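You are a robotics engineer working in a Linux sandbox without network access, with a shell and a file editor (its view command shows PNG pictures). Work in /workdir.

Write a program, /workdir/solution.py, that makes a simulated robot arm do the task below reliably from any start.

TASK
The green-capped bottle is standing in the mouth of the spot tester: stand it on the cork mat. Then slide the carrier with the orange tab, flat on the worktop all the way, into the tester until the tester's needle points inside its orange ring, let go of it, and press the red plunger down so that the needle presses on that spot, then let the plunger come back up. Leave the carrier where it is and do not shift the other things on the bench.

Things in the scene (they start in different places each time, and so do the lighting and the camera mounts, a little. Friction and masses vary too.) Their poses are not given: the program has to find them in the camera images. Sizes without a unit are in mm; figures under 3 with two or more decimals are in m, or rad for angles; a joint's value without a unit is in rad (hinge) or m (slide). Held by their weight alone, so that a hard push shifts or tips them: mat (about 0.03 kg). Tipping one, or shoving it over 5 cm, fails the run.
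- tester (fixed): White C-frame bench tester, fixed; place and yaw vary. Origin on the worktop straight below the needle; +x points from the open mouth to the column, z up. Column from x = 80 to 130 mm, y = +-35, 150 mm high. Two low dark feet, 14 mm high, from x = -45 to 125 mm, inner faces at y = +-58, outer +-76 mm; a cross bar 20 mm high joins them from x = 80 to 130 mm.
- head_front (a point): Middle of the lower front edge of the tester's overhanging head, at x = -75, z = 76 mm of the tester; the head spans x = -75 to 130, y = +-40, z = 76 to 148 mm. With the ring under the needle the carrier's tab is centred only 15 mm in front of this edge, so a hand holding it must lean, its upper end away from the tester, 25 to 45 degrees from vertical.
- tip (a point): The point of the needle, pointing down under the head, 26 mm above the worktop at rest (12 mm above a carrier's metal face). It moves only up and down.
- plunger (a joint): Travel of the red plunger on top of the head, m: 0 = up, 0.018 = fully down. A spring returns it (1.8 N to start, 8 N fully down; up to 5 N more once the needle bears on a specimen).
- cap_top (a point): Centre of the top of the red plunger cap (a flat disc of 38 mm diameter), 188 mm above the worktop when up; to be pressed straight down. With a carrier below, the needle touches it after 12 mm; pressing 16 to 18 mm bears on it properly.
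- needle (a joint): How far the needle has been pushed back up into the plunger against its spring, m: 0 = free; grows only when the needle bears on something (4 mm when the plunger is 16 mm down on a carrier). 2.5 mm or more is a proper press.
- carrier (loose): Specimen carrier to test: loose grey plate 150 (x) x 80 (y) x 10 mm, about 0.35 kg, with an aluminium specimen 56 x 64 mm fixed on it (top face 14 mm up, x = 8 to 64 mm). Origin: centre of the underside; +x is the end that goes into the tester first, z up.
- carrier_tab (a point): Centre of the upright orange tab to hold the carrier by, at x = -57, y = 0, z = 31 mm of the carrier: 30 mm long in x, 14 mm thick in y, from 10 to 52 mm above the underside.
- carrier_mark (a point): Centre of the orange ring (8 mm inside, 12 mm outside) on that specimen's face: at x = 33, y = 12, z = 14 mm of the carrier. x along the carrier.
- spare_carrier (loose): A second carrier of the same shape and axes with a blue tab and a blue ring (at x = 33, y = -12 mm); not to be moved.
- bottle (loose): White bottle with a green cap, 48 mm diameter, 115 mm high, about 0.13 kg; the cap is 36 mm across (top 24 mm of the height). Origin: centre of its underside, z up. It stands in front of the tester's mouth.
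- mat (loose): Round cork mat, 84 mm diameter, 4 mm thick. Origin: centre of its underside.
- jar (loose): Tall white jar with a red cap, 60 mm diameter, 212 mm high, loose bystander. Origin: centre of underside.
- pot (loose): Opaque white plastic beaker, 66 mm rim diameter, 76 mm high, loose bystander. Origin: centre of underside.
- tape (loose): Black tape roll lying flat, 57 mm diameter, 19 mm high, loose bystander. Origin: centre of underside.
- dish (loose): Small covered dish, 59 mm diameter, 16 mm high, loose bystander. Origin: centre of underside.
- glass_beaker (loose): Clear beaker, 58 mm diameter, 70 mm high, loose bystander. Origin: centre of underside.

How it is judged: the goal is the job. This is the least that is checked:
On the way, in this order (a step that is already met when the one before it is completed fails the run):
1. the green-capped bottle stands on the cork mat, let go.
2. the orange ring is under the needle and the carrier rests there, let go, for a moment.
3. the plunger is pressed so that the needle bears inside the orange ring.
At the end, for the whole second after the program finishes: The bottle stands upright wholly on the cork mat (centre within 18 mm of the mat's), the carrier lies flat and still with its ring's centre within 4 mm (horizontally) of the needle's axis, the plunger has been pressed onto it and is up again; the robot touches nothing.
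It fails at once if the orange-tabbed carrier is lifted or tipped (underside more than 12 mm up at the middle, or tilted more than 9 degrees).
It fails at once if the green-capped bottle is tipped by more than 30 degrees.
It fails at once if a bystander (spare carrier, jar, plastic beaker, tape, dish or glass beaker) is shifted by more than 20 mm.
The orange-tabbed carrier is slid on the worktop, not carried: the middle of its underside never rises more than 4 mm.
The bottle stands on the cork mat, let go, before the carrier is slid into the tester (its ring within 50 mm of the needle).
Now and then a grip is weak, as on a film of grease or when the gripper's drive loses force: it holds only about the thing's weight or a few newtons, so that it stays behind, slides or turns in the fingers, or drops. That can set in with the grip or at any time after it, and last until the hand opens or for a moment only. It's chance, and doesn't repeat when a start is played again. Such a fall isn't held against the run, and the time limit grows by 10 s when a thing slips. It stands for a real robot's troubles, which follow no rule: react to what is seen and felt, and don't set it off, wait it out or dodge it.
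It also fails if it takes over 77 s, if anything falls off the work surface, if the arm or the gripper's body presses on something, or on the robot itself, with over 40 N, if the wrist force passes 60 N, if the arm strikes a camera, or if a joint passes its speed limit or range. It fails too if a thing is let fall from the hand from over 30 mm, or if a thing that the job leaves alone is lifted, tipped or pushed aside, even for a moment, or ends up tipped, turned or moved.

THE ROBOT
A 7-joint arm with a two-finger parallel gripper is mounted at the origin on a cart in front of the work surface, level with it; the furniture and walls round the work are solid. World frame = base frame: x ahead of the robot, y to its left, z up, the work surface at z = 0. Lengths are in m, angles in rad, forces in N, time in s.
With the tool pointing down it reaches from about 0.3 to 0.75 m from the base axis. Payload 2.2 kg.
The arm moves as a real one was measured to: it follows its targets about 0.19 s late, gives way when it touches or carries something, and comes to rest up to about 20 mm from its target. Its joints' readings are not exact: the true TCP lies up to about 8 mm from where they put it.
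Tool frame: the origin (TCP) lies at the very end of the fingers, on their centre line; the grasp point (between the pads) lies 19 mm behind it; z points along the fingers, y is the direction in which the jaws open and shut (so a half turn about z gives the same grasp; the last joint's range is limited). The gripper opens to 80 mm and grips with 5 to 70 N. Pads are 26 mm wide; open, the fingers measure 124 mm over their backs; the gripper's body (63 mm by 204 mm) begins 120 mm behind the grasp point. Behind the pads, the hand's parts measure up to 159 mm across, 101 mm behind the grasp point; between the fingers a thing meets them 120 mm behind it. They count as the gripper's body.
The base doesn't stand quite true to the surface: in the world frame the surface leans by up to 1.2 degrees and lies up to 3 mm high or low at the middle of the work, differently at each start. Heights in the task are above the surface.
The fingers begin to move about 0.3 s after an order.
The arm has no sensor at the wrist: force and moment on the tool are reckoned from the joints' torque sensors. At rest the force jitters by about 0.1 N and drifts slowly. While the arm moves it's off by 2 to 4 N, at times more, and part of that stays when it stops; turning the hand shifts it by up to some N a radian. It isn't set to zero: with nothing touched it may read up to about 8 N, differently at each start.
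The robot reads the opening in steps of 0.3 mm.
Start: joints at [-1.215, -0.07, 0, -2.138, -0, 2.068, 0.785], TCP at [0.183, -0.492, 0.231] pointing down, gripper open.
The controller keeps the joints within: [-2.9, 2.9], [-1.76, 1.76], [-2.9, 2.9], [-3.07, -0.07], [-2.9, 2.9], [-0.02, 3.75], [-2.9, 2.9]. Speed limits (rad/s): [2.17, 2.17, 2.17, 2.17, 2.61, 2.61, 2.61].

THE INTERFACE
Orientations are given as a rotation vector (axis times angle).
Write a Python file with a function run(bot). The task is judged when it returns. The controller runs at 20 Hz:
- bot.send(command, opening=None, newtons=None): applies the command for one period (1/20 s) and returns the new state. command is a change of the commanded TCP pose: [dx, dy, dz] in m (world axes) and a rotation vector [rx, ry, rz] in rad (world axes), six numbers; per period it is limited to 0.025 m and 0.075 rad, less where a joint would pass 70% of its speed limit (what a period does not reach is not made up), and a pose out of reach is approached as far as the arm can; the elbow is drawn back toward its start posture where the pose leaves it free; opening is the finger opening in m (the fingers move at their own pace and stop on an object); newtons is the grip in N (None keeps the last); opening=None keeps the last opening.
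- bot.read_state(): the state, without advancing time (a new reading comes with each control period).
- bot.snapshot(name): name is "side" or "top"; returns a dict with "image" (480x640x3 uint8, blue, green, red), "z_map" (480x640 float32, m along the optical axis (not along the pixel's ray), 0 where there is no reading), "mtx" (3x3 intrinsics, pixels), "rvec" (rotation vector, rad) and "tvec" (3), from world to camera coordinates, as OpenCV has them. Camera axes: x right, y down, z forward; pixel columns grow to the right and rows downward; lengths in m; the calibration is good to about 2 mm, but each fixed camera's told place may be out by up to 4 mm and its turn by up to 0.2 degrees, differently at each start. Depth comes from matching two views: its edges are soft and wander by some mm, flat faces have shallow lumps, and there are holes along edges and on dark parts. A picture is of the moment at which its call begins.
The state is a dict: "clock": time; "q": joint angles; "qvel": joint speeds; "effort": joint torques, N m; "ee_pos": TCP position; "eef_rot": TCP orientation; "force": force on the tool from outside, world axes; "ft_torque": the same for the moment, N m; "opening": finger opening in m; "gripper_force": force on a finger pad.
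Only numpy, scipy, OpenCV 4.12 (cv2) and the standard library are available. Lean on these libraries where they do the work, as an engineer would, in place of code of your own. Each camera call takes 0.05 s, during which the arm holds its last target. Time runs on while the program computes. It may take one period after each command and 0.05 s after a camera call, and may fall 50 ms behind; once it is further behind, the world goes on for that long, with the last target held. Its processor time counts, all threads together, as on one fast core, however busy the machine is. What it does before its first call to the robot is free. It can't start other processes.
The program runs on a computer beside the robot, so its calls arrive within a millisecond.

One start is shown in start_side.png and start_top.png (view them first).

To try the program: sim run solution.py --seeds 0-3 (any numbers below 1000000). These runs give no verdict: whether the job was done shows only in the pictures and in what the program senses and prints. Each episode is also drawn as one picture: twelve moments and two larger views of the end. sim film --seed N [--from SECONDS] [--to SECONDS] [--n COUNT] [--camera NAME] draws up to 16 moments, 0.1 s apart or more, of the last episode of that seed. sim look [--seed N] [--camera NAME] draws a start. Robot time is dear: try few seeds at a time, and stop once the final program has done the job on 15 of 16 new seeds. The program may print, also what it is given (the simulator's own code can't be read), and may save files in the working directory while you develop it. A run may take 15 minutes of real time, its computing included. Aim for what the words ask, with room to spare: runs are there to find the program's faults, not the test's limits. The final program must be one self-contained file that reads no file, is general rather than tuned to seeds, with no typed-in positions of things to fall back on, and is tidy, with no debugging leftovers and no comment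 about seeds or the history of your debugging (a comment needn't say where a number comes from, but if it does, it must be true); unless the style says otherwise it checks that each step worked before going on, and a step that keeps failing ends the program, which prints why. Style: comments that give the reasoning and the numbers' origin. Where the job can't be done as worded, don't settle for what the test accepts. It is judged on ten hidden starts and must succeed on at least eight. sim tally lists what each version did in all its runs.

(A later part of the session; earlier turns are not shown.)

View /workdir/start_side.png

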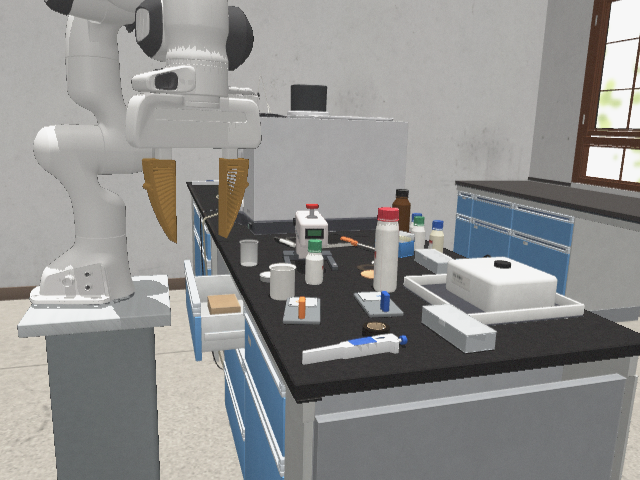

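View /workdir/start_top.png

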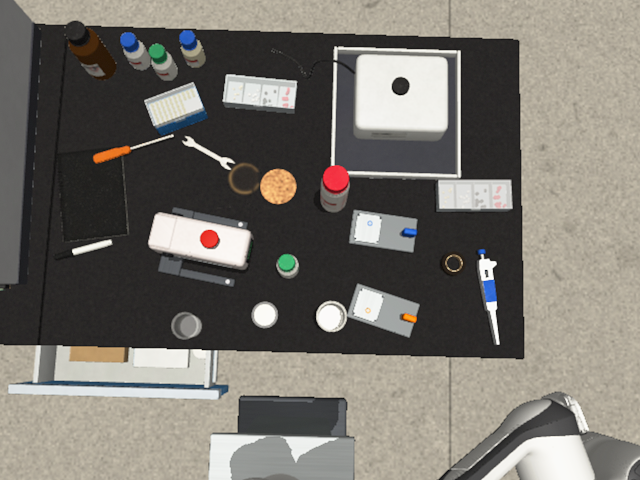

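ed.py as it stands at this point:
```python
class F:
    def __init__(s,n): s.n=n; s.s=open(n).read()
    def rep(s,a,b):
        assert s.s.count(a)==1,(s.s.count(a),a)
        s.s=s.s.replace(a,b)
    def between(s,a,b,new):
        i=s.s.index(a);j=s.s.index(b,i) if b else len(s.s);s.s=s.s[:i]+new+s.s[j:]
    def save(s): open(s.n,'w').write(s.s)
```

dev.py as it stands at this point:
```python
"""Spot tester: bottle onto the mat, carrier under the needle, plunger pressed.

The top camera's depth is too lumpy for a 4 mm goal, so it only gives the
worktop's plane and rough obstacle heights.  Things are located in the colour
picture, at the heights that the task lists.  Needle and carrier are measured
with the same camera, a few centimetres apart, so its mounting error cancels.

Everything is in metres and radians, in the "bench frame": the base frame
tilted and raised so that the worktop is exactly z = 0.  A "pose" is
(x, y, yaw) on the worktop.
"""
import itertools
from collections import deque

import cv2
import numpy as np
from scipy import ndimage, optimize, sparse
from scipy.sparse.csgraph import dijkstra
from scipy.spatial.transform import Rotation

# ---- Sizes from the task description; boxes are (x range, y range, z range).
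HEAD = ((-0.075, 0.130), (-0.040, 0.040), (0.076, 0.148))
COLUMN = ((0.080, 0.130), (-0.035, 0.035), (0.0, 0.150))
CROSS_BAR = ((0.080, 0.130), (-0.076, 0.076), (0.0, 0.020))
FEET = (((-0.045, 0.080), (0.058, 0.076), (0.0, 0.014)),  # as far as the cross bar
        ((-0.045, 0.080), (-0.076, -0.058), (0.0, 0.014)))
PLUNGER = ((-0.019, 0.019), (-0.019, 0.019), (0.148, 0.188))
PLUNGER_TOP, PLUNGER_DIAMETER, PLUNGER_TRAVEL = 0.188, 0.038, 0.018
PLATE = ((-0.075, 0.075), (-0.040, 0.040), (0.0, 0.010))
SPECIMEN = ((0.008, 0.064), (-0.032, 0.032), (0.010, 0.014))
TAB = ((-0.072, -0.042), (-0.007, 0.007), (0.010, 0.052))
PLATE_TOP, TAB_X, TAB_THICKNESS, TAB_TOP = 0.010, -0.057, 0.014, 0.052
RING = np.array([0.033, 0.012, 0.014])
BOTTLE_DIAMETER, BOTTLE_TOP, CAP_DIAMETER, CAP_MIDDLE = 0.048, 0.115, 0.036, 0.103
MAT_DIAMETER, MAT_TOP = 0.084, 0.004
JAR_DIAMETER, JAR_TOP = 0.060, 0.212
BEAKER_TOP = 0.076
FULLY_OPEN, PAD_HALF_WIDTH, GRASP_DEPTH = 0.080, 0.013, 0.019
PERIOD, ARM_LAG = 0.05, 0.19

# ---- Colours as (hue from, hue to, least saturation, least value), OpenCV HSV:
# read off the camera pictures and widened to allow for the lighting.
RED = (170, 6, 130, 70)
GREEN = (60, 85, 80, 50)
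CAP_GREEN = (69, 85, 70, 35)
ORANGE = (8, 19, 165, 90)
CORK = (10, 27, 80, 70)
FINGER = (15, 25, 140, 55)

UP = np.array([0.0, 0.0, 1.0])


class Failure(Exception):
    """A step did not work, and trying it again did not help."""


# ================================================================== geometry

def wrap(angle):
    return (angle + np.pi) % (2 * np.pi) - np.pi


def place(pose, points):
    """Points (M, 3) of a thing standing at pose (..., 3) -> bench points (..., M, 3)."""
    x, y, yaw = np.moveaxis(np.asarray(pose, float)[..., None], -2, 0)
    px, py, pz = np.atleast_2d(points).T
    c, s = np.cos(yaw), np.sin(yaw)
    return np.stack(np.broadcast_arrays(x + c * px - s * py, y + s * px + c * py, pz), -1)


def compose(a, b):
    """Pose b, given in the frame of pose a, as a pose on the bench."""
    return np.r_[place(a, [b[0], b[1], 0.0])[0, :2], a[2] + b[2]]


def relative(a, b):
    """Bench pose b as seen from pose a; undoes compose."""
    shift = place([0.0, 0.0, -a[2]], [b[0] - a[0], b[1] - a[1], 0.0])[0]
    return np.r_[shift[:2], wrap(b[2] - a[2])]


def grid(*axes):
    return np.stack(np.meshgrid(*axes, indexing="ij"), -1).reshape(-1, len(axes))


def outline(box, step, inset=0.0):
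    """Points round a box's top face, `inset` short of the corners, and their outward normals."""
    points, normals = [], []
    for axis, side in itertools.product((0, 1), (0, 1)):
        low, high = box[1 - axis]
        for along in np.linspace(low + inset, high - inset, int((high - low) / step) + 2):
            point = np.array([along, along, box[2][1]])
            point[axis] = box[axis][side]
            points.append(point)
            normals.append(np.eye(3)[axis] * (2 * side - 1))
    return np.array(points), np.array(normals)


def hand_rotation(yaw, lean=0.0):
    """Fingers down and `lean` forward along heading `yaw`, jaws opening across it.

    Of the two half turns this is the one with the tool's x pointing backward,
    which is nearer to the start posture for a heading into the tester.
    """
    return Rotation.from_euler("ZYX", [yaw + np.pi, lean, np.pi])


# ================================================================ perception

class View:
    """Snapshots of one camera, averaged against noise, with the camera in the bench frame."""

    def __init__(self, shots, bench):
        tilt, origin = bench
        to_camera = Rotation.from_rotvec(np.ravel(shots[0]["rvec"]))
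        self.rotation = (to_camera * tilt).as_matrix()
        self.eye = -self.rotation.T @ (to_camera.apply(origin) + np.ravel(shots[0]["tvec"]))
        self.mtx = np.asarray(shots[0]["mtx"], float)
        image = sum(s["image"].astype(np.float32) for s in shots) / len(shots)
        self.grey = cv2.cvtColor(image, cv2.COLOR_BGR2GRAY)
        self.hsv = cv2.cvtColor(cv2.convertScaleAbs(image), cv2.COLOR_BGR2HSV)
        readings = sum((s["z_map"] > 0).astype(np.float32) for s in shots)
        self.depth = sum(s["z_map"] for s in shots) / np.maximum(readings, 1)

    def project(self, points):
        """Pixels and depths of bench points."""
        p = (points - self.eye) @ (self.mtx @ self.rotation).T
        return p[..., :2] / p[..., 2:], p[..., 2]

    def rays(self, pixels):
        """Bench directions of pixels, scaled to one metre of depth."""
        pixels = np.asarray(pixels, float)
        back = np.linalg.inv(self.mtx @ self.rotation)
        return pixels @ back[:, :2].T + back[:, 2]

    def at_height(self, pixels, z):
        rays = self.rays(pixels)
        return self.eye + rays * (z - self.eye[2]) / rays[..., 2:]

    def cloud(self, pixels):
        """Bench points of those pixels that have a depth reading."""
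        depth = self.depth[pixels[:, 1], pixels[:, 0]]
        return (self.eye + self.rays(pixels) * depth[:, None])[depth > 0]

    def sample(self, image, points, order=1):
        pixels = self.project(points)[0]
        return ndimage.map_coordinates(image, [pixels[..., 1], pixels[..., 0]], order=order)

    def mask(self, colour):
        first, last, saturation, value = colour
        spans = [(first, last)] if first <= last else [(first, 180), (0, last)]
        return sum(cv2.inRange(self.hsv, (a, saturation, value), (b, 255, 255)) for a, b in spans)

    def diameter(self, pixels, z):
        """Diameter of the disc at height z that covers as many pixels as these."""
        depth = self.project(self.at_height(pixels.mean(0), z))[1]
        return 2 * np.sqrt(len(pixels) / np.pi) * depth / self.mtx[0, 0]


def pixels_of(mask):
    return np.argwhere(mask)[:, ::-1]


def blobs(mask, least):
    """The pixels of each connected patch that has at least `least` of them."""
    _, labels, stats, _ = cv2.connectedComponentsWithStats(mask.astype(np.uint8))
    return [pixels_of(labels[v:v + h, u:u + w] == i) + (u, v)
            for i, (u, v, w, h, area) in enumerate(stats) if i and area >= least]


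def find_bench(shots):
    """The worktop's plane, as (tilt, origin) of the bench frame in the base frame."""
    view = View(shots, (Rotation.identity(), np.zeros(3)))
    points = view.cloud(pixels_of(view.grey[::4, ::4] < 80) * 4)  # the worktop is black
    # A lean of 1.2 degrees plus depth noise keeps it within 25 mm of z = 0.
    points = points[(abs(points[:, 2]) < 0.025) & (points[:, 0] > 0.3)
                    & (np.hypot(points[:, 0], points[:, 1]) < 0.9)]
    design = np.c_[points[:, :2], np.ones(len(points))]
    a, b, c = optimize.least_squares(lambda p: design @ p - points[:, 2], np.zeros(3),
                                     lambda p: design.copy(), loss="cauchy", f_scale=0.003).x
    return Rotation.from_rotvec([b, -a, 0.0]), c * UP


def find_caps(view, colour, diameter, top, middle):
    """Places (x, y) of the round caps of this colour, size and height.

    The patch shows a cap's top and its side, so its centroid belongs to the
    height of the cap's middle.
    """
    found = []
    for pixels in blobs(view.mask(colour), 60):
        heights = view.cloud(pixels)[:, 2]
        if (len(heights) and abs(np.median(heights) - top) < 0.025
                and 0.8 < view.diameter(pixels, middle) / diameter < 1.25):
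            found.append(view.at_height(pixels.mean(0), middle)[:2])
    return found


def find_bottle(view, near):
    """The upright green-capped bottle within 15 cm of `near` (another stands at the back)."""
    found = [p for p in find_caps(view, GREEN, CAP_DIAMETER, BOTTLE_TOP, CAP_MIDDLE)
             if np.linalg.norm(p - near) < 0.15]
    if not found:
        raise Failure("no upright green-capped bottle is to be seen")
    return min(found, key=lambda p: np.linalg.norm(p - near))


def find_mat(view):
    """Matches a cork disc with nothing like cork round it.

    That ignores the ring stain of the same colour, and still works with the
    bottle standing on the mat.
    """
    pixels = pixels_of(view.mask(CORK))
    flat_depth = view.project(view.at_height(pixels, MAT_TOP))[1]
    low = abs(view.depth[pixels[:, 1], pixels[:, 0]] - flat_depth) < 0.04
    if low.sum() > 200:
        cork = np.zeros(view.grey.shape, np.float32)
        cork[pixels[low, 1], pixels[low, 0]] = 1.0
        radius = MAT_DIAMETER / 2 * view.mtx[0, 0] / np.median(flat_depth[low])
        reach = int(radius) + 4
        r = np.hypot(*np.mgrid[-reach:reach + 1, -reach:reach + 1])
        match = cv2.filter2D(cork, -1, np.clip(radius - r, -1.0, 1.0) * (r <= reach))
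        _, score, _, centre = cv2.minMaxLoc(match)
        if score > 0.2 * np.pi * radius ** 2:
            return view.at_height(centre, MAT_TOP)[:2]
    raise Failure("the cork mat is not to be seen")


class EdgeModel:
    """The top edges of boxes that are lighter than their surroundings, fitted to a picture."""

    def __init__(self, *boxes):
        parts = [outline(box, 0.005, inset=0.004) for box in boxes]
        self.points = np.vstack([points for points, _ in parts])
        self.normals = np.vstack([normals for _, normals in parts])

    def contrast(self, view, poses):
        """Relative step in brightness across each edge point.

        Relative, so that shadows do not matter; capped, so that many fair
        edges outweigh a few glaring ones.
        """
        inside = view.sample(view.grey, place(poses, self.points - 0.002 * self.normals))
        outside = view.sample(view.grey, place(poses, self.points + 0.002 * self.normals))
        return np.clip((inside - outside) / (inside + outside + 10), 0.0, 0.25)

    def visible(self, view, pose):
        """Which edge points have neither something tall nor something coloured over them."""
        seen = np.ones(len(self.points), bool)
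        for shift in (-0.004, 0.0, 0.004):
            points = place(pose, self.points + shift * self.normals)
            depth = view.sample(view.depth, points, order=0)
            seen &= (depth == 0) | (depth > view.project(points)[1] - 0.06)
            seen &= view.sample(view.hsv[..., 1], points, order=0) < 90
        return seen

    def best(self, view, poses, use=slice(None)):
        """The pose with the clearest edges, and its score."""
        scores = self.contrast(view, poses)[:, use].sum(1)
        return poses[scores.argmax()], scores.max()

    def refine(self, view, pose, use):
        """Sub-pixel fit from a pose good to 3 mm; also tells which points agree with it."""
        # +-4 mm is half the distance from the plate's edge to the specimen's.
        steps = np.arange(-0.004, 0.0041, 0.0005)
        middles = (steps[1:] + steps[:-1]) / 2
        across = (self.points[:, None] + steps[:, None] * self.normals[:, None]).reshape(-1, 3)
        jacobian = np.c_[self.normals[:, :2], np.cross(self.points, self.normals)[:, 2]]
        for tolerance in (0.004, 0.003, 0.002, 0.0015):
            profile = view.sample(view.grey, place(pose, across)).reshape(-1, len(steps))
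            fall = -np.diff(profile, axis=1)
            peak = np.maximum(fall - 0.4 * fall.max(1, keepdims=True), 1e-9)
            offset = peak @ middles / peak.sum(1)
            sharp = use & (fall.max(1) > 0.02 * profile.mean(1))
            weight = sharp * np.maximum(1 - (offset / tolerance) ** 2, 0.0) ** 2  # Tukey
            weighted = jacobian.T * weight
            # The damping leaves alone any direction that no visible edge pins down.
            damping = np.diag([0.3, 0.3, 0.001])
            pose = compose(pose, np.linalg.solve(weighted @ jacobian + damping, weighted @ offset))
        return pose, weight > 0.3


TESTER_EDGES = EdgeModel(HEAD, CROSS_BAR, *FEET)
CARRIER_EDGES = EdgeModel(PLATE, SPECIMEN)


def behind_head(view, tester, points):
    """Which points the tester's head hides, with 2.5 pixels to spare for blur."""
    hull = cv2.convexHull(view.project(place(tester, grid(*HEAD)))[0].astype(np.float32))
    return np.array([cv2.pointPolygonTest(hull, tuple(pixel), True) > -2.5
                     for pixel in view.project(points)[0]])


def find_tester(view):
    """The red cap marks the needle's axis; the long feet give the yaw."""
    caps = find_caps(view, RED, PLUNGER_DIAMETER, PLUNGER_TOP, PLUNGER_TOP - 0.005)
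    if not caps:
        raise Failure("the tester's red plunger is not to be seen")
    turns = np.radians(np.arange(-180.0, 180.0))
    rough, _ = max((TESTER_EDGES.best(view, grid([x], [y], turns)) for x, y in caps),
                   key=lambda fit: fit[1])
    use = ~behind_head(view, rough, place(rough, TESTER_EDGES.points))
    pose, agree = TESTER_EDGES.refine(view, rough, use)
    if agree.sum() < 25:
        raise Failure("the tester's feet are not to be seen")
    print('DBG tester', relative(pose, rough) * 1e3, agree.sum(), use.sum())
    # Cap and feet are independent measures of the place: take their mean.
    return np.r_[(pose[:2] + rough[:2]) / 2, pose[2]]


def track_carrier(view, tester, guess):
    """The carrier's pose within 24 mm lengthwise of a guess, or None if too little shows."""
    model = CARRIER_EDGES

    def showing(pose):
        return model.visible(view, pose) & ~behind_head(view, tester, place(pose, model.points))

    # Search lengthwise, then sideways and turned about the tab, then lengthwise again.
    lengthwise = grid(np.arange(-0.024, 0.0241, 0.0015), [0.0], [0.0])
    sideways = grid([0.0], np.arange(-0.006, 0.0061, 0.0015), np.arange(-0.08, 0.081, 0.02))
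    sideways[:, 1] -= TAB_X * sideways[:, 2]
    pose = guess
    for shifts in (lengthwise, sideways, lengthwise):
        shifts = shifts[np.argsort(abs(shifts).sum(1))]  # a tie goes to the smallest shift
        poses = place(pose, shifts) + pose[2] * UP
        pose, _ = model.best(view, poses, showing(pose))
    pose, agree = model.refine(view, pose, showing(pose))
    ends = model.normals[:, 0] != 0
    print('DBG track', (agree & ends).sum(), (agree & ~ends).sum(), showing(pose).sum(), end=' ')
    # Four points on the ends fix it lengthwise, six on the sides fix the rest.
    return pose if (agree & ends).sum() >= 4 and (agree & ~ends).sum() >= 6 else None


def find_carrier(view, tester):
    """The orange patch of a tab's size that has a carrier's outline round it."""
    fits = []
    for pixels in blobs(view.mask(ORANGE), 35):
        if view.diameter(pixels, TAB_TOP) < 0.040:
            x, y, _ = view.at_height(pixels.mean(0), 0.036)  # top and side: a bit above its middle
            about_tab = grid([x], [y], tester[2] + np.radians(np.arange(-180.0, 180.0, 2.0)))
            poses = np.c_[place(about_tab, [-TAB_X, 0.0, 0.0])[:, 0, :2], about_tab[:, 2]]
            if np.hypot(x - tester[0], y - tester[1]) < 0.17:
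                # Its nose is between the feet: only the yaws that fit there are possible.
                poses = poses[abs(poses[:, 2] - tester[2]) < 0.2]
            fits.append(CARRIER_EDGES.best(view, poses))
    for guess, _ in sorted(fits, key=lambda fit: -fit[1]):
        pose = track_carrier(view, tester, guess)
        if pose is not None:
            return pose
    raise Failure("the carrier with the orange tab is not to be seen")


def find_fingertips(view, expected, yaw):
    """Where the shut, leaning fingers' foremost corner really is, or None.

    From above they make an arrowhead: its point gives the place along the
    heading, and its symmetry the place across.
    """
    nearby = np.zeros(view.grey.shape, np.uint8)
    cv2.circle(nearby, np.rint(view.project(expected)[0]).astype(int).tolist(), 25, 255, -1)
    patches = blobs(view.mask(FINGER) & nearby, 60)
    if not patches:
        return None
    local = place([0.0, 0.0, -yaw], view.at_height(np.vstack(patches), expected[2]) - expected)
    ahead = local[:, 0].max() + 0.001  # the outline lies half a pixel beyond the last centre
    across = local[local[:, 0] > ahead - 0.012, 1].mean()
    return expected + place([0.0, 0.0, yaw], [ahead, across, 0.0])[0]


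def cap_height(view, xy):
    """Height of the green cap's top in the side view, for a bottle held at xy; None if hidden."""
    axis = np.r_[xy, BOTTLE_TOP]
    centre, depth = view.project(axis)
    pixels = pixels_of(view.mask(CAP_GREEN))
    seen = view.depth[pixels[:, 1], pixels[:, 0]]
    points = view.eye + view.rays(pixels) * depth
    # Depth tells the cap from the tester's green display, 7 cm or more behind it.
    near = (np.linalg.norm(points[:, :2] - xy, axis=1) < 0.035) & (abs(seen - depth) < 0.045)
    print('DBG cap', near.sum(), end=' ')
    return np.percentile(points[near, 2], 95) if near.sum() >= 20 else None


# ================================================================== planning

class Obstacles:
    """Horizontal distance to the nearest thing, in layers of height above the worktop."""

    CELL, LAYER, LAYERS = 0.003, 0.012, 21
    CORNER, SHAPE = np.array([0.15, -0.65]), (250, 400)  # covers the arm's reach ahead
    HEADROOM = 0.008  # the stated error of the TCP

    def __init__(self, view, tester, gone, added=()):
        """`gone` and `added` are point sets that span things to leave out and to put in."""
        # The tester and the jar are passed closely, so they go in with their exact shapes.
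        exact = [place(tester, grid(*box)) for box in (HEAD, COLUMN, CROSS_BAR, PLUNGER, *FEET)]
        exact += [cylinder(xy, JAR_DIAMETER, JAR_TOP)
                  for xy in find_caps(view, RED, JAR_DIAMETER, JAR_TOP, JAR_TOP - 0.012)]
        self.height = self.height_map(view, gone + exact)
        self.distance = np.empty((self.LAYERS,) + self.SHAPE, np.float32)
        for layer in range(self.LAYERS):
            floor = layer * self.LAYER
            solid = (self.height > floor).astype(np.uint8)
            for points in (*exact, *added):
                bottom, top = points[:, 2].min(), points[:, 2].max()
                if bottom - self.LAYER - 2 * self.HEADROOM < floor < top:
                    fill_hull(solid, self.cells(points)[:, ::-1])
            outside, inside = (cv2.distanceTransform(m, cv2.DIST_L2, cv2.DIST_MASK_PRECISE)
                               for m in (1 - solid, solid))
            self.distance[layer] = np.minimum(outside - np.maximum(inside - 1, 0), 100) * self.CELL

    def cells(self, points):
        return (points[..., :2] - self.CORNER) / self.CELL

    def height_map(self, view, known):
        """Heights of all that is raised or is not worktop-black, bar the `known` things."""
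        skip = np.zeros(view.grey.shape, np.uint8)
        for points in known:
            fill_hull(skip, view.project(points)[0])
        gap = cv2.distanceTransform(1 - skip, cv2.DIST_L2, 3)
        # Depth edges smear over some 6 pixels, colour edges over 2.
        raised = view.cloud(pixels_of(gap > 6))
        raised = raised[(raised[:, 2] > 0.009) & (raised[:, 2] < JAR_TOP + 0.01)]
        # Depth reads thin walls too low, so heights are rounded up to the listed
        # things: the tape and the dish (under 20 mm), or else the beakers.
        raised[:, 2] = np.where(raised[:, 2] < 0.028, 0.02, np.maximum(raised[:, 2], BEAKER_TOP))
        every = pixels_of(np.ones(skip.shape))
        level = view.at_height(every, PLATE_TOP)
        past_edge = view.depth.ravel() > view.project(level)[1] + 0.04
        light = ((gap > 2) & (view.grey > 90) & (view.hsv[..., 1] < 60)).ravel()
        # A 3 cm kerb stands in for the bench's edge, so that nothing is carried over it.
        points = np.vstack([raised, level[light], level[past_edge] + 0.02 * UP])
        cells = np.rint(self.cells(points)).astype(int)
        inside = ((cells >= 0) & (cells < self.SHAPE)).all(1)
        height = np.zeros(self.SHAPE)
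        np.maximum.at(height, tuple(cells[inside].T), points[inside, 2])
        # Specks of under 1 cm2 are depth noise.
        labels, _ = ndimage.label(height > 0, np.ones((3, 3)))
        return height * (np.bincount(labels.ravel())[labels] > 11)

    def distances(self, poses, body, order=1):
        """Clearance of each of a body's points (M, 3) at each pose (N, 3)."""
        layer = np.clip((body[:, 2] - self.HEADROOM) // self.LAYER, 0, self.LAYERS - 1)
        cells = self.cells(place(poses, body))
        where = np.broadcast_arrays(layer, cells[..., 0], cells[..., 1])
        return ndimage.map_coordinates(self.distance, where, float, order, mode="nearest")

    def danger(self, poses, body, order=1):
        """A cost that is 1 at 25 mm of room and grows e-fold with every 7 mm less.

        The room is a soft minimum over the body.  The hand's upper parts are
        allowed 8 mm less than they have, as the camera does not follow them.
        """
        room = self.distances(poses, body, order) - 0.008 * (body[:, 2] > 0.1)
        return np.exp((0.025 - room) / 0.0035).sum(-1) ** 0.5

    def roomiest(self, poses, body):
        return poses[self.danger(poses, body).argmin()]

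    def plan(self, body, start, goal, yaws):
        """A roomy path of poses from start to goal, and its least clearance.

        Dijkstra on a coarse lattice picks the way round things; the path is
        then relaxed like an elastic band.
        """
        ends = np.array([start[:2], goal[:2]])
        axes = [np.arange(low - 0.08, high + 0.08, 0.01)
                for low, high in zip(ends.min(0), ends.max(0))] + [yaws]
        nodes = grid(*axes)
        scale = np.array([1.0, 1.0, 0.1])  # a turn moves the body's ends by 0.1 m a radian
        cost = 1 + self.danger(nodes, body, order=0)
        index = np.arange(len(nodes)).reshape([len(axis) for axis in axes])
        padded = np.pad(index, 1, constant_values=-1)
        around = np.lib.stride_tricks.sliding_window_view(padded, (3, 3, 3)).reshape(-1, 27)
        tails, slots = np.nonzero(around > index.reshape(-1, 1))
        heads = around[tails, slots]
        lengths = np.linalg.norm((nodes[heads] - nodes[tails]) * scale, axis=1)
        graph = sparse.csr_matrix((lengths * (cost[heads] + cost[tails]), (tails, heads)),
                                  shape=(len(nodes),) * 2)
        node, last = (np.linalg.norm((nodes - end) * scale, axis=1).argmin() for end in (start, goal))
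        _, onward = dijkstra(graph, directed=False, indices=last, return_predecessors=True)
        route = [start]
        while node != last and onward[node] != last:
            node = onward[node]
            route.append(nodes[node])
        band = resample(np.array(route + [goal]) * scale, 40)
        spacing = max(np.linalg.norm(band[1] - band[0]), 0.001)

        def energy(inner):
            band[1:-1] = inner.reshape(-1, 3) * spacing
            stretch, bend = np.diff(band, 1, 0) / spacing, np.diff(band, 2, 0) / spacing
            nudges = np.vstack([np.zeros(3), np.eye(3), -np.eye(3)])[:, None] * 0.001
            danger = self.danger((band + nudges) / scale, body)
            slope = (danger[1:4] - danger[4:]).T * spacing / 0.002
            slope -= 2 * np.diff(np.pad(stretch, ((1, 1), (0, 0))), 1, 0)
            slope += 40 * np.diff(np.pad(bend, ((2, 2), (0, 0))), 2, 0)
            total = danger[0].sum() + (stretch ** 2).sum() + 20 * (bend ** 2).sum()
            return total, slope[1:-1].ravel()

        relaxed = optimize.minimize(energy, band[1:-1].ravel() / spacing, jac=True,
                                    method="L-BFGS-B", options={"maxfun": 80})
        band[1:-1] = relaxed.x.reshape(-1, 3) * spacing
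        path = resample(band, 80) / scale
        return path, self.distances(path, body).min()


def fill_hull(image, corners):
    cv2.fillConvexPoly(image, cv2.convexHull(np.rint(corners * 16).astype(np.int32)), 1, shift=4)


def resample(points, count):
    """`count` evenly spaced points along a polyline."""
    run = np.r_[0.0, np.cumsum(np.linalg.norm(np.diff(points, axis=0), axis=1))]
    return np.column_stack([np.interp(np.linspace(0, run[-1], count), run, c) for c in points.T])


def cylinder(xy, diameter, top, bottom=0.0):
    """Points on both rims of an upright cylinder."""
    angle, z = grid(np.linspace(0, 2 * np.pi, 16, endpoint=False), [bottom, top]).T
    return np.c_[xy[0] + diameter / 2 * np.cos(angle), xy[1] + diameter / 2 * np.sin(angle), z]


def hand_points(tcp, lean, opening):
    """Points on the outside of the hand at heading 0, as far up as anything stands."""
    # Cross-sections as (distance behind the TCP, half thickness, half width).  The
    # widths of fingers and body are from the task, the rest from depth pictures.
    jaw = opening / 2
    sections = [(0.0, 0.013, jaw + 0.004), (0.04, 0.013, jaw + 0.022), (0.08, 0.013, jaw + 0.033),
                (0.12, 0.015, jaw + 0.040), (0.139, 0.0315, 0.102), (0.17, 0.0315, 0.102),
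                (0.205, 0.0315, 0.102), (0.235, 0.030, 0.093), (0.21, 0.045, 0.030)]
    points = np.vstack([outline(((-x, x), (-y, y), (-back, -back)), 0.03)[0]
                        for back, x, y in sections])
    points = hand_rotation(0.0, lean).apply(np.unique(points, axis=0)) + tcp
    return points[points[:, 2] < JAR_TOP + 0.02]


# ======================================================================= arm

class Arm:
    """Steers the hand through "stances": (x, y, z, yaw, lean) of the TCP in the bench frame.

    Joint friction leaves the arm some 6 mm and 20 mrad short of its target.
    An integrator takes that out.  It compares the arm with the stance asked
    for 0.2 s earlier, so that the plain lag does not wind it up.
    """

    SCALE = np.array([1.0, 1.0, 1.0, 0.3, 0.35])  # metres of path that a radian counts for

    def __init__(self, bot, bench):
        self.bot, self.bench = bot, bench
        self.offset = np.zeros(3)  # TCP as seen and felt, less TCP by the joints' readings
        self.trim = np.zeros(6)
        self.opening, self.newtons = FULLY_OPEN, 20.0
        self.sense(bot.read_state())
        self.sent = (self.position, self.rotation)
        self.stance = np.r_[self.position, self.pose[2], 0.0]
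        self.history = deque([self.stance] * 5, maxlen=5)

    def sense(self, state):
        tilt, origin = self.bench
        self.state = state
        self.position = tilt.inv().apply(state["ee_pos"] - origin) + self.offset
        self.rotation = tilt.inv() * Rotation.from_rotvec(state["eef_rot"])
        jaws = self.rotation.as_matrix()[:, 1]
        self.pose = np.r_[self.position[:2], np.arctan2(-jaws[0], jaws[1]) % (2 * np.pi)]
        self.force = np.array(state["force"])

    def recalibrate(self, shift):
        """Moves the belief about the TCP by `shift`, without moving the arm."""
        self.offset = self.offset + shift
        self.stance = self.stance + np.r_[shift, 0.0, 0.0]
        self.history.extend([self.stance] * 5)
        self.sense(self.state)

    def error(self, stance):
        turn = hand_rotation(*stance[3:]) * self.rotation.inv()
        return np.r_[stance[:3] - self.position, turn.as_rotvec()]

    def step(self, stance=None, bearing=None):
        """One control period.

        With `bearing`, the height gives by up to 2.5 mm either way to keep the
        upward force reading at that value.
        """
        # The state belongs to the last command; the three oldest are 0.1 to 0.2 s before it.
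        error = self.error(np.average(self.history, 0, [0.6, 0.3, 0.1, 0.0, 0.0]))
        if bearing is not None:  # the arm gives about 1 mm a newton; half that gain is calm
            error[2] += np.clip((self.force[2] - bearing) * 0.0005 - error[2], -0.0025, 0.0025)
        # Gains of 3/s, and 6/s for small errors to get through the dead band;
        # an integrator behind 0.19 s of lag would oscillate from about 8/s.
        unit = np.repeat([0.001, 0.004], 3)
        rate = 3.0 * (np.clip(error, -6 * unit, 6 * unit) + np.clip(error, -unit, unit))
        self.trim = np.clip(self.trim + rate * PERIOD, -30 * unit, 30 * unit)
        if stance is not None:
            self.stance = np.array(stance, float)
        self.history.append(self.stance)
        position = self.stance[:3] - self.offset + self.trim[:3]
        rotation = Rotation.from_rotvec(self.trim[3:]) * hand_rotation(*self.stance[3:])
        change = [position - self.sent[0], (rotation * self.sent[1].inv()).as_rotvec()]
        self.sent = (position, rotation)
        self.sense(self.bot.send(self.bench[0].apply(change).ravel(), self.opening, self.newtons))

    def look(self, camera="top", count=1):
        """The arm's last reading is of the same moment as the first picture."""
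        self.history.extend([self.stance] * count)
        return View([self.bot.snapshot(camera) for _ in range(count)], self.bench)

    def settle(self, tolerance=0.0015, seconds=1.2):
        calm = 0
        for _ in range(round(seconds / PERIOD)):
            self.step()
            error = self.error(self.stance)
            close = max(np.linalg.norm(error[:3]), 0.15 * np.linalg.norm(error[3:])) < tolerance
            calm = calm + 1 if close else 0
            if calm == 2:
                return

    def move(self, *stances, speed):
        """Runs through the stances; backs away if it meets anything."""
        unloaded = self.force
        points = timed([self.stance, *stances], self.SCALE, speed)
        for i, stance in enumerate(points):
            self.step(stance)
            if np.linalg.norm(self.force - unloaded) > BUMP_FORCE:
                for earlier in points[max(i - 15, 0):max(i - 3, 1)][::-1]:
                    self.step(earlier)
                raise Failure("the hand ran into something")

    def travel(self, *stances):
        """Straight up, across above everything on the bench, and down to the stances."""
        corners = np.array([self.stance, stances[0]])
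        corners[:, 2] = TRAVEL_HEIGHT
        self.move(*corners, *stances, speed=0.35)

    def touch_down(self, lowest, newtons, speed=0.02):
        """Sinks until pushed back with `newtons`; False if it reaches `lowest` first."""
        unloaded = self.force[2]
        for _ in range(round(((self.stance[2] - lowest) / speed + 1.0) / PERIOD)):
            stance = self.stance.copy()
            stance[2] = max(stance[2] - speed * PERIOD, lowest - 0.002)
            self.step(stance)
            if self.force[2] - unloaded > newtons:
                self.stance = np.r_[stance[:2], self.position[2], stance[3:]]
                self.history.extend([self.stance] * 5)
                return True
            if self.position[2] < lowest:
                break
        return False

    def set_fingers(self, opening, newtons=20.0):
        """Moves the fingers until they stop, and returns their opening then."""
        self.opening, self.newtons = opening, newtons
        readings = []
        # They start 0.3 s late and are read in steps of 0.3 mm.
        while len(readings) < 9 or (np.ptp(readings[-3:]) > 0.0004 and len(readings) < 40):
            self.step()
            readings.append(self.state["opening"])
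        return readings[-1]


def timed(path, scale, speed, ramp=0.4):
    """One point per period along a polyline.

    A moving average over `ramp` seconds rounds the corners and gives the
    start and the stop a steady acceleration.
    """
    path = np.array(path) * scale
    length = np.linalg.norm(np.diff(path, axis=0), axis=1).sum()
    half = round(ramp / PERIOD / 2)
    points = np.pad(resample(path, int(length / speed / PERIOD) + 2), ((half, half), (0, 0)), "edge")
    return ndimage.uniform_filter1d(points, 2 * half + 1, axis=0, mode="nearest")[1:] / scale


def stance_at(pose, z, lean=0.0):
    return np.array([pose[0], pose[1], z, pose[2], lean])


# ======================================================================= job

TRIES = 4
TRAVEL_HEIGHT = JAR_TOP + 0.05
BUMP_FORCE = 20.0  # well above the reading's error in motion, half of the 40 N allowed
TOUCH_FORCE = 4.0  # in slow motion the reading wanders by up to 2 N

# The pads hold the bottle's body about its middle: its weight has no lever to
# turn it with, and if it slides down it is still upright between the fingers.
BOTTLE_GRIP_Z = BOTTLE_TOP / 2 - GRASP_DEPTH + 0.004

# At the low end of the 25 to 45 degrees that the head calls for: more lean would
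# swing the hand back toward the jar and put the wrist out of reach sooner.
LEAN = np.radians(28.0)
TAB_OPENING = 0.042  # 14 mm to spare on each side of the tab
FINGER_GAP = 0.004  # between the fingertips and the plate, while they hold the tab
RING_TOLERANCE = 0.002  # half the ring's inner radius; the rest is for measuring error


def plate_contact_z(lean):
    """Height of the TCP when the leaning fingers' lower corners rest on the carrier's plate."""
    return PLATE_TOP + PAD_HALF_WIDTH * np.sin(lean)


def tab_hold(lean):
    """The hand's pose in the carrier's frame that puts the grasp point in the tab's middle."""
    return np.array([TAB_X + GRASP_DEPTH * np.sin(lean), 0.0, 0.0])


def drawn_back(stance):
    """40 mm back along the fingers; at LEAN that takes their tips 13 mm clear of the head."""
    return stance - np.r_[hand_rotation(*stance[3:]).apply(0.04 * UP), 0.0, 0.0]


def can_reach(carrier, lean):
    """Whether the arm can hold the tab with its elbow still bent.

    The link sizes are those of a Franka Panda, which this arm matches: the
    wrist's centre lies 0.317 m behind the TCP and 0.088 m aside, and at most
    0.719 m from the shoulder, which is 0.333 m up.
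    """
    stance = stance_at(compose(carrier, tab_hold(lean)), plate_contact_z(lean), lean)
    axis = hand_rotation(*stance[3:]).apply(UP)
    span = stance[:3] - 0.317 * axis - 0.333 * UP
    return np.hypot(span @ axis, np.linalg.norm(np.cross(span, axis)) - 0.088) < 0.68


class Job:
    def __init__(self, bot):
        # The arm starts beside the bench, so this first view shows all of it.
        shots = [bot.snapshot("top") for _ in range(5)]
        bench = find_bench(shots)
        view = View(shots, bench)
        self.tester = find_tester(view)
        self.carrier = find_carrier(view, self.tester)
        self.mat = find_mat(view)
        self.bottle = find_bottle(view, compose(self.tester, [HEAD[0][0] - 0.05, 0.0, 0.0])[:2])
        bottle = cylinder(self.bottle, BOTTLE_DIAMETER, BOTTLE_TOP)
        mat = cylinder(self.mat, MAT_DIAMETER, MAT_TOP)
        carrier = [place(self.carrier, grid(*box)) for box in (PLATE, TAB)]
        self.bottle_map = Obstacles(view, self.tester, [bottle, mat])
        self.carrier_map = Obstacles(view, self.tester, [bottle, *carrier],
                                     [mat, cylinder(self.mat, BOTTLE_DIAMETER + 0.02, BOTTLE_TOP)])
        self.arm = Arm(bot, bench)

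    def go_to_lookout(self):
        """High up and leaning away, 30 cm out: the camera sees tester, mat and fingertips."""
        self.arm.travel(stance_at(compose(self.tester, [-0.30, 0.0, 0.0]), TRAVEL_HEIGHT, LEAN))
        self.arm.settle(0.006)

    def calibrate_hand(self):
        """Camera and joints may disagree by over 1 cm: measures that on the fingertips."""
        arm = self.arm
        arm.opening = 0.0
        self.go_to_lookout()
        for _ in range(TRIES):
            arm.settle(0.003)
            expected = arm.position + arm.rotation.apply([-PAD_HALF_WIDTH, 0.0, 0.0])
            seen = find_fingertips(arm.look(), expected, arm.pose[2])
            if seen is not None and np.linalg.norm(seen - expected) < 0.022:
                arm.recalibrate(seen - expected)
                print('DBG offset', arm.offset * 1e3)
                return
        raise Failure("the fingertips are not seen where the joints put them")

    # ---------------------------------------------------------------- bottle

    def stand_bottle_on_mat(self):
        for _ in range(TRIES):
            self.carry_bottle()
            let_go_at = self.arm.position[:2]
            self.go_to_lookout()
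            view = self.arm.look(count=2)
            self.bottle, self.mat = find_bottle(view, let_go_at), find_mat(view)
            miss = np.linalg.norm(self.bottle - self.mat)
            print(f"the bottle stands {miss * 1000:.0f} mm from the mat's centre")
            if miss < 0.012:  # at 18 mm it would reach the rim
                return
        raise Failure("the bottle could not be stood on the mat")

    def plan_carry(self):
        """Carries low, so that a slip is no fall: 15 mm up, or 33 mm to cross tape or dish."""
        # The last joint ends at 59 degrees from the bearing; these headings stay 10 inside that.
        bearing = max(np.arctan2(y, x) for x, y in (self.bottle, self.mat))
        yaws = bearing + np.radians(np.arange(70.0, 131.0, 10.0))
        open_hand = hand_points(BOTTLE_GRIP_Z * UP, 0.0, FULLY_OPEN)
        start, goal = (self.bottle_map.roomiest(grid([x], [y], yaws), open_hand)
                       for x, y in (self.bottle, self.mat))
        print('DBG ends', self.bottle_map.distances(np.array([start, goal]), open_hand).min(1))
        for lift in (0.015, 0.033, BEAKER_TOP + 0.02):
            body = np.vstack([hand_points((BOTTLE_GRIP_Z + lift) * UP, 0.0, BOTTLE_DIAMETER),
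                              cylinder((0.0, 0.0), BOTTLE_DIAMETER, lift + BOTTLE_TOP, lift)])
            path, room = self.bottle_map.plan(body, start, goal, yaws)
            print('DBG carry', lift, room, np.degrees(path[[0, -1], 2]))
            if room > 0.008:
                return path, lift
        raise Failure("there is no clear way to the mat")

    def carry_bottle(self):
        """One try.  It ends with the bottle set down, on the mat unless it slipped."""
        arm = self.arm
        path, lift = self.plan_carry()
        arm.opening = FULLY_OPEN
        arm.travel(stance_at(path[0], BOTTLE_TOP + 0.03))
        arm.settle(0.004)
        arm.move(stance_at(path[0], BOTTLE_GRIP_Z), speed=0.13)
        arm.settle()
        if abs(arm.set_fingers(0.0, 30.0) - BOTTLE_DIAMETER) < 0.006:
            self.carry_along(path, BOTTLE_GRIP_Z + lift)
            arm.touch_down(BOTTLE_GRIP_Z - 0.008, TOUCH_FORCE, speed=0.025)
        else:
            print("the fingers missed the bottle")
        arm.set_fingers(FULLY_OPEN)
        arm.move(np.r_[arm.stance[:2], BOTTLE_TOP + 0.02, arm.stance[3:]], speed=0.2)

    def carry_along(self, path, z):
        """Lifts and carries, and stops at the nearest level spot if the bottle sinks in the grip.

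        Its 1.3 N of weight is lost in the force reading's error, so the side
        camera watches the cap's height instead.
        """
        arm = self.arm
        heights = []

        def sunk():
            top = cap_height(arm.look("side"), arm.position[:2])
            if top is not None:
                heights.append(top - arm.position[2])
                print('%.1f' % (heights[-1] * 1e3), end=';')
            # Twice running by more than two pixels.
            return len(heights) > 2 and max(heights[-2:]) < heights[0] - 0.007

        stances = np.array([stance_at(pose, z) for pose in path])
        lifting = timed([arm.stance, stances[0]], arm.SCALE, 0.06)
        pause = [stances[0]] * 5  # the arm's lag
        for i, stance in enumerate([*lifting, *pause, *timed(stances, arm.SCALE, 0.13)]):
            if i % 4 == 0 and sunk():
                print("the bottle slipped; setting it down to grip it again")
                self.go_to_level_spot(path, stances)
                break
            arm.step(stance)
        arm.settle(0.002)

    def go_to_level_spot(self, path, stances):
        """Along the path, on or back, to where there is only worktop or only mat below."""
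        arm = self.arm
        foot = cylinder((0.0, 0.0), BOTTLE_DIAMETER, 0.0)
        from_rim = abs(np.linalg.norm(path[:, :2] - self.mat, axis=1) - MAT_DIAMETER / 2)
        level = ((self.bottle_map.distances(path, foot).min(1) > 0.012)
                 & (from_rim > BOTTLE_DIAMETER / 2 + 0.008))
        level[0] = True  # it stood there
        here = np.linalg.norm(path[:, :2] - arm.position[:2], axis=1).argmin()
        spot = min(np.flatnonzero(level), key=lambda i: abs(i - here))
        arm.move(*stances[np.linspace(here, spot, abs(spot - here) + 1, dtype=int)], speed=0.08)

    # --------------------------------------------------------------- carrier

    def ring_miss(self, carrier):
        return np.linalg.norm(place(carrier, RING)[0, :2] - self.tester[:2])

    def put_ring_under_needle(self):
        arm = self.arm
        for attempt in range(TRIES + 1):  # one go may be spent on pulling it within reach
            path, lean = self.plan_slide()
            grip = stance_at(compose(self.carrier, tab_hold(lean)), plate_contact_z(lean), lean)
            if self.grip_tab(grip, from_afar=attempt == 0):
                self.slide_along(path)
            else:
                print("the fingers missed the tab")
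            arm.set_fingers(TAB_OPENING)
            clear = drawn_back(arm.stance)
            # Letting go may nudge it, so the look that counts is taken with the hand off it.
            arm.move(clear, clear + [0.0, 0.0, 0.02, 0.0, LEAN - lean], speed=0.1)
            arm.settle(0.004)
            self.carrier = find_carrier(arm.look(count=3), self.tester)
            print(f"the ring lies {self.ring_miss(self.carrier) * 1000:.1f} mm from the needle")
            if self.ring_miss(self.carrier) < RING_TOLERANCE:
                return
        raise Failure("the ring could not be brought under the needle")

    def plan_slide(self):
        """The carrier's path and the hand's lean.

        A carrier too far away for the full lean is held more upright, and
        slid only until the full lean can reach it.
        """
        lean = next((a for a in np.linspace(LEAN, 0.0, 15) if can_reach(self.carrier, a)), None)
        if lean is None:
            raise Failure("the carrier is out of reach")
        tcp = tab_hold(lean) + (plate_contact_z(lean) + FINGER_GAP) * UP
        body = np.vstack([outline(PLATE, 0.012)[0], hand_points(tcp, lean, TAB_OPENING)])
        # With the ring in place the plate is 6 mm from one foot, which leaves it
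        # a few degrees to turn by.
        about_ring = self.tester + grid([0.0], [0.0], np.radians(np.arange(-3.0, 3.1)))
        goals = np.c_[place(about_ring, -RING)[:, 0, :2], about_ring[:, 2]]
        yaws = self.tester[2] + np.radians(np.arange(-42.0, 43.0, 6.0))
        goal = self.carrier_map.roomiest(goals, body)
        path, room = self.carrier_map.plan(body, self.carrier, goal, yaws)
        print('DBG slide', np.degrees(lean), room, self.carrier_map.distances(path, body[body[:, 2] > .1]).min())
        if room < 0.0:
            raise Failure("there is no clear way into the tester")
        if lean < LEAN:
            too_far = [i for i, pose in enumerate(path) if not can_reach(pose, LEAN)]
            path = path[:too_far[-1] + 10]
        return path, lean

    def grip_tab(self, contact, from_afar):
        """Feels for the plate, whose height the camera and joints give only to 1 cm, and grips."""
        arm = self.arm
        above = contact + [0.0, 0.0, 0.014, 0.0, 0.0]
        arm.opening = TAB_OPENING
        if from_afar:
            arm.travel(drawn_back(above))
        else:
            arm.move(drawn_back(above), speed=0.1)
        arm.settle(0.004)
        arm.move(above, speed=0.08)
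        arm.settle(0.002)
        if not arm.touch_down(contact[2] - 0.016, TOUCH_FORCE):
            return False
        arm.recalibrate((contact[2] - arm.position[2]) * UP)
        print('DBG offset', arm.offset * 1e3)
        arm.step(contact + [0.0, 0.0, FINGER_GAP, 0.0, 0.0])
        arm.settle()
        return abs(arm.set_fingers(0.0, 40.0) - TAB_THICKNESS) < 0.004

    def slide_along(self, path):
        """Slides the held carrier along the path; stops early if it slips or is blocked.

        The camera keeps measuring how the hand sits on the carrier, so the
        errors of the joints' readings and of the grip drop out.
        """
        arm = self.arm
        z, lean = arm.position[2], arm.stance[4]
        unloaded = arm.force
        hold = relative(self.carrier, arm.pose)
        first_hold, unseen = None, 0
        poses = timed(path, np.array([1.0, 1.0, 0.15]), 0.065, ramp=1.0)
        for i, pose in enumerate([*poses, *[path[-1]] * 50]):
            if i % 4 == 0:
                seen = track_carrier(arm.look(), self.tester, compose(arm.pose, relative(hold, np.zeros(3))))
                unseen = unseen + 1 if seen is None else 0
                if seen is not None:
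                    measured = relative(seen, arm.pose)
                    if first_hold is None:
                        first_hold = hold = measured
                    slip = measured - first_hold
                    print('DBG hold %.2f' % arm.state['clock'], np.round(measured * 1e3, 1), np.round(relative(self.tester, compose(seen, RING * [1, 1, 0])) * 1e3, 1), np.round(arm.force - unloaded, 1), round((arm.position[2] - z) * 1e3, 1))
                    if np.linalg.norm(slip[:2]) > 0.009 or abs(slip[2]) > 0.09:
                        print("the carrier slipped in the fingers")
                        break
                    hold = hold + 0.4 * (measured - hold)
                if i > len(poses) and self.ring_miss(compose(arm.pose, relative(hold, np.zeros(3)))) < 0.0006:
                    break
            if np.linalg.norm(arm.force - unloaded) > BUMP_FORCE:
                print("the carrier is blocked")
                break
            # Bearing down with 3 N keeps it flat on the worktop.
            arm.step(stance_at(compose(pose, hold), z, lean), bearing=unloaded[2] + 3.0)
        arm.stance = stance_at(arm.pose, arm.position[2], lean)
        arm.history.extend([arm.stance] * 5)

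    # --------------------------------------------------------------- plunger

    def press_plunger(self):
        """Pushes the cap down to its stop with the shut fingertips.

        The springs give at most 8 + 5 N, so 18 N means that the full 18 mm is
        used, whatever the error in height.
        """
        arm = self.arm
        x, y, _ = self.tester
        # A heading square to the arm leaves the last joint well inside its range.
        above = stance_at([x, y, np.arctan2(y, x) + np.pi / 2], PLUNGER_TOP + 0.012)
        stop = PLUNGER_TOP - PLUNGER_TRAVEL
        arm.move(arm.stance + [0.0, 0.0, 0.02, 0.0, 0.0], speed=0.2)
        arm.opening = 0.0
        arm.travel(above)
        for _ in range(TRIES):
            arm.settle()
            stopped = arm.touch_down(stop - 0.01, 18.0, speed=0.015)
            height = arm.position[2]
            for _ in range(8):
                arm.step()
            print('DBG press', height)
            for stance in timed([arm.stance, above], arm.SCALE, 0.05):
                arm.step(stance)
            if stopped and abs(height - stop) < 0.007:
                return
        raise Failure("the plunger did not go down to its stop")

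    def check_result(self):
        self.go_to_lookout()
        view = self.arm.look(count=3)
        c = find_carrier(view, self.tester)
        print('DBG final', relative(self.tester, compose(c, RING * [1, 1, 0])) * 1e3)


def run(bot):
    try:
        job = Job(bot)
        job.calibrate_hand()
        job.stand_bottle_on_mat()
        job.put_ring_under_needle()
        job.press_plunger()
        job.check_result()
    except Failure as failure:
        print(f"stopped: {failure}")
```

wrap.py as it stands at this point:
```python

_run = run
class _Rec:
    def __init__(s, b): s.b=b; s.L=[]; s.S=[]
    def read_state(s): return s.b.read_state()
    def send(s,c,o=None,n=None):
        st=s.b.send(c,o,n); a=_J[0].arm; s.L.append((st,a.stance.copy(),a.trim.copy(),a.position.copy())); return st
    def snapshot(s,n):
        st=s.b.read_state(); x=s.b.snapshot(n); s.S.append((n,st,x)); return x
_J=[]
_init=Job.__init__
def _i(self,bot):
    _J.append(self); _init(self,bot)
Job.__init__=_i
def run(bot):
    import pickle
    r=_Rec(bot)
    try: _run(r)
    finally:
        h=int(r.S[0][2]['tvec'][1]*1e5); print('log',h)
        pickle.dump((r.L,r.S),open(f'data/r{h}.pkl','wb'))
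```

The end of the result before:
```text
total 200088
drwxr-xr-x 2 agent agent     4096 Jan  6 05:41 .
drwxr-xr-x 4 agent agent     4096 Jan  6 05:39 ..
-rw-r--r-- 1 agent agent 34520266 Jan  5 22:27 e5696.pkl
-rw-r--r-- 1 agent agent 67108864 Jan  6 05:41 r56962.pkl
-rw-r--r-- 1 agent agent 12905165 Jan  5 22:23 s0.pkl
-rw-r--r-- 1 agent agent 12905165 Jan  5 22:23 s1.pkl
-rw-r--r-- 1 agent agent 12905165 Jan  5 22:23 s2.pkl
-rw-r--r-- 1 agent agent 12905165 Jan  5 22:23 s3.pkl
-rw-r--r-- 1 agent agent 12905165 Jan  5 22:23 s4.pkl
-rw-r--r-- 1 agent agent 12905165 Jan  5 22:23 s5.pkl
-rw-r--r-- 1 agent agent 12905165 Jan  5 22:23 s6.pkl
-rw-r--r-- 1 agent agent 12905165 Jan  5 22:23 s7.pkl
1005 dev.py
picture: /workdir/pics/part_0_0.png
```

```bash
cd /workdir; python3 - <<'E'
from ed import F
f=F('dev.py')
f.between("    def put_ring_under_needle","    def plan_slide",'''    def put_ring_under_needle(self):
        arm = self.arm
        for _ in range(TRIES + 1):  # one go may be spent on pulling it within reach
            path, lean = self.plan_slide()
            if self.grip_tab(lean):
                self.slide_along(path)
            else:
                print("the fingers missed the tab")
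            arm.set_fingers(TAB_OPENING)
            # Letting go may nudge it, so the look that counts is taken with the hand off it.
            if lean == LEAN and self.ring_miss(self.carrier) > IN_SIGHT:
                arm.move(drawn_back(arm.stance), speed=0.12)
                arm.settle(0.006)
            else:
                self.go_to_lookout(leave_by=drawn_back(arm.stance))
            self.carrier = find_carrier(arm.look(count=3), self.tester)
            print('DBG ring', relative(self.tester, compose(self.carrier, RING * [1, 1, 0])) * 1e3, arm.state['clock'])
            print(f"the ring lies {self.ring_miss(self.carrier) * 1000:.1f} mm from the needle")
            if self.ring_miss(self.carrier) < RING_TOLERANCE:
                return
        raise Failure("the ring could not be brought under the needle")

''')
f.between("    def grip_tab","        arm.settle(0.004)\n        arm.move(above",'''    def grip_tab(self, lean):
        """Feels for the plate, whose height the camera and joints give only to 1 cm, and grips."""
        arm = self.arm
        contact = stance_at(compose(self.carrier, tab_hold(lean)), plate_contact_z(lean), lean)
        above = contact + [0.0, 0.0, 0.014, 0.0, 0.0]
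        arm.opening = TAB_OPENING
        if arm.stance[2] < TRAVEL_HEIGHT / 2:  # still just over the tab from the last go
            arm.move(drawn_back(above), speed=0.12)
        else:
            arm.travel(drawn_back(above))
''')
f.between("    def travel","    def touch_down",'''    def travel(self, stance, leave_by=None):
        """Straight up, across above everything on the bench, and straight down to the stance."""
        if leave_by is not None:
            self.move(leave_by, speed=0.2)
        corners = np.array([self.stance, stance])
        corners[:, 2] = TRAVEL_HEIGHT
        self.move(*corners, stance, speed=0.38)

''')
f.between("    def go_to_lookout","    def calibrate_hand",'''    def go_to_lookout(self, leave_by=None):
        """High up and leaning away, 30 cm out: the camera sees tester, mat and fingertips."""
        lookout = stance_at(compose(self.tester, [-0.30, 0.0, 0.0]), TRAVEL_HEIGHT, LEAN)
        self.arm.travel(lookout, leave_by)

''')
f.between("        hold = relative(self.carrier, arm.pose)","    # ------------------------------------------------------------","""        hold = relative(self.carrier, arm.pose)
        first_hold, unseen = None, 0
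        poses = timed(path, np.array([1.0, 1.0, 0.15]), 0.07, ramp=1.0)
        # Up to 2 s more at the goal, for the integrator to close the last millimetre.
        for i, pose in enumerate([*poses, *[path[-1]] * 40]):
            self.carrier = compose(arm.pose, relative(hold, np.zeros(3)))
            if i % 4 == 0 and self.ring_miss(self.carrier) > OUT_OF_SIGHT:
                seen = track_carrier(arm.look(), self.tester, self.carrier)
                if seen is None:
                    unseen += lean == LEAN and self.ring_miss(self.carrier) > IN_SIGHT
                else:
                    measured, unseen = relative(seen, arm.pose), 0
                    if first_hold is None:
                        first_hold = hold = measured
                    LOG.append((arm.state['clock'], measured))  # DBG
                    # With a sound grip it drifts by some 2 mm and 10 mrad along the way.
                    slip = measured - first_hold
                    if np.linalg.norm(slip[:2]) > 0.008 or abs(slip[2]) > 0.08:
                        print("the carrier slipped in the fingers")
                        break
                    hold = hold + 0.35 * (measured - hold)
            if unseen == 3 or not arm.holds(TAB_THICKNESS):
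                print("the hold on the carrier is lost")
                break
            if np.linalg.norm(arm.force - unloaded) > BUMP_FORCE:
                print("the carrier is blocked")
                break
            to_go = place(path[-1], RING) - place(self.carrier, RING)
            if i > len(poses) + 3 and np.linalg.norm(to_go) < 0.0005:
                break
            # Bearing down with 3 N keeps it flat on the worktop.
            arm.step(stance_at(compose(pose, hold), z, lean), bearing=unloaded[2] + 3.0)
        print('DBG slid', arm.state['clock'], i - len(poses), first_hold, hold, relative(self.tester, compose(self.carrier, RING * [1, 1, 0])) * 1e3)
        arm.stay_at(stance_at(arm.pose, arm.position[2], lean))

""")
f.rep('''        self.stance = self.stance + np.r_[shift, 0.0, 0.0]
        self.history.extend([self.stance] * 5)
        self.sense(self.state)
''','''        self.stay_at(self.stance + np.r_[shift, 0.0, 0.0])
        self.sense(self.state)

    def stay_at(self, stance):
        """Takes a stance that the arm is already in as its target."""
        self.stance = stance
        self.history = deque([stance] * 5, maxlen=5)

    def holds(self, width):
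        """Whether the fingers press on something this wide with at least half the force ordered."""
        return (abs(self.state["opening"] - width) < 0.005
                and self.state["gripper_force"] > self.newtons / 2)
''')
f.rep('''                self.stance = np.r_[stance[:2], self.position[2], stance[3:]]
                self.history.extend([self.stance] * 5)
''','''                self.stay_at(np.r_[stance[:2], self.position[2], stance[3:]])
''')
f.rep('''        self.stance = np.r_[self.position, self.pose[2], 0.0]
        self.history = deque([self.stance] * 5, maxlen=5)
''','''        self.stay_at(stance_at(self.pose, self.position[2]))
''')
f.rep("RING_TOLERANCE = 0.002  # half the ring's inner radius; the rest is for measuring error","""RING_TOLERANCE = 0.0025  # of the ring's 4 mm inner radius; the rest is for measuring error
# Between these distances of the ring from the needle, the tester's head and
# the forearm close over the held carrier as the top camera sees it.
IN_SIGHT, OUT_OF_SIGHT = 0.15, 0.06""")
f.rep("        if view.diameter(pixels, TAB_TOP) < 0.040:","        low = (view.cloud(pixels)[:, 2] > TAB_TOP + 0.02).sum() < len(pixels) / 2\n        if low and view.diameter(pixels, TAB_TOP) < 0.040:")
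f.rep("    print('DBG track', (agree & ends).sum(), (agree & ~ends).sum(), showing(pose).sum(), end=' ')","    print('%d/%d' % ((agree & ends).sum(), (agree & ~ends).sum()), end=' ')  # DBG")
f.rep("    print('DBG cap', near.sum(), end=' ')\n","")
f.rep("end=';')","end=';')  # DBG")
f.rep("        arm.move(arm.stance + [0.0, 0.0, 0.02, 0.0, 0.0], speed=0.2)\n","")
f.save()
f=F('wrap.py')
f.rep("_J=[]","_J=[]; LOG=[]; np.set_printoptions(precision=4,suppress=True)")
f.rep("        pickle.dump((r.L,r.S),open(f'data/r{h}.pkl','wb'))","""        pickle.dump((r.L,LOG),open(f'data/r{h}.pkl','wb'))
        for k in range(0,len(r.S),25): pickle.dump(r.S[k:k+25],open(f'data/i{h}_{k:03d}.pkl','wb'))""")
f.save()
E
df -h . | tail -1; cat dev.py wrap.py > try.py; sim run try.py --seeds 1
```

```text
/dev/vda        252G  2.0G   80G   3% /
seed 1: ran (57.64 s, 1.34 s of it while the program computed)
  peaks (forces smoothed over 0.04 s; joint_speed as a share of its limit): {'wrist_N': 21.52, 'joint_speed': 0.37}
  printed:
    DBG tester [ 0.6886  0.1488 -3.2288] 100 135
    46/88 DBG offset [-1.4312 10.5225  0.    ]
    DBG ends [0.052  0.0216]
    DBG carry 0.015 0.01065898898305687 [110.406 160.406]
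    64.1;61.4;60.3;63.2;60.6;60.4;59.4;63.1;63.7;63.4;64.5;63.0;63.0;62.2;62.0;61.1;58.2;63.3;62.6;62.1;62.5;62.6;62.2;63.4;62.7;60.9;63.0;64.2;61.7;the bottle stands 11 mm from the mat's centre
    DBG slide 28.0 0.004749944392522669 0.016591883502852352
    DBG offset [-1.4312 10.5225  4.0433]
    38/87 38/88 38/87 39/87 37/85 40/87 40/84 40/88 42/84 41/87 43/84 41/82 40/82 40/84 41/81 41/82 41/84 42/79 42/81 42/85 41/78 41/77 41/74 42/71 40/71 41/74 40/69 40/69 37/69 32/60 22/58 12/48 12/46 12/39 DBG slid 44.475 39 [-0.0475 -0.0008  0.0126] [-0.0436 -0.0031  0.0179] [-0.1938 -1.2075 15.1973]
    16/13 DBG ring [ 1.405   1.8197 15.8064] 47.475
    the ring lies 2.3 mm from the needle
    DBG press 0.17113554427576771
    16/13 DBG final [ 1.402   1.8455 16.0887]
    log 53916
seed 1 drawn, picture: /workdir/pics/film_11_1.png
1 run
```

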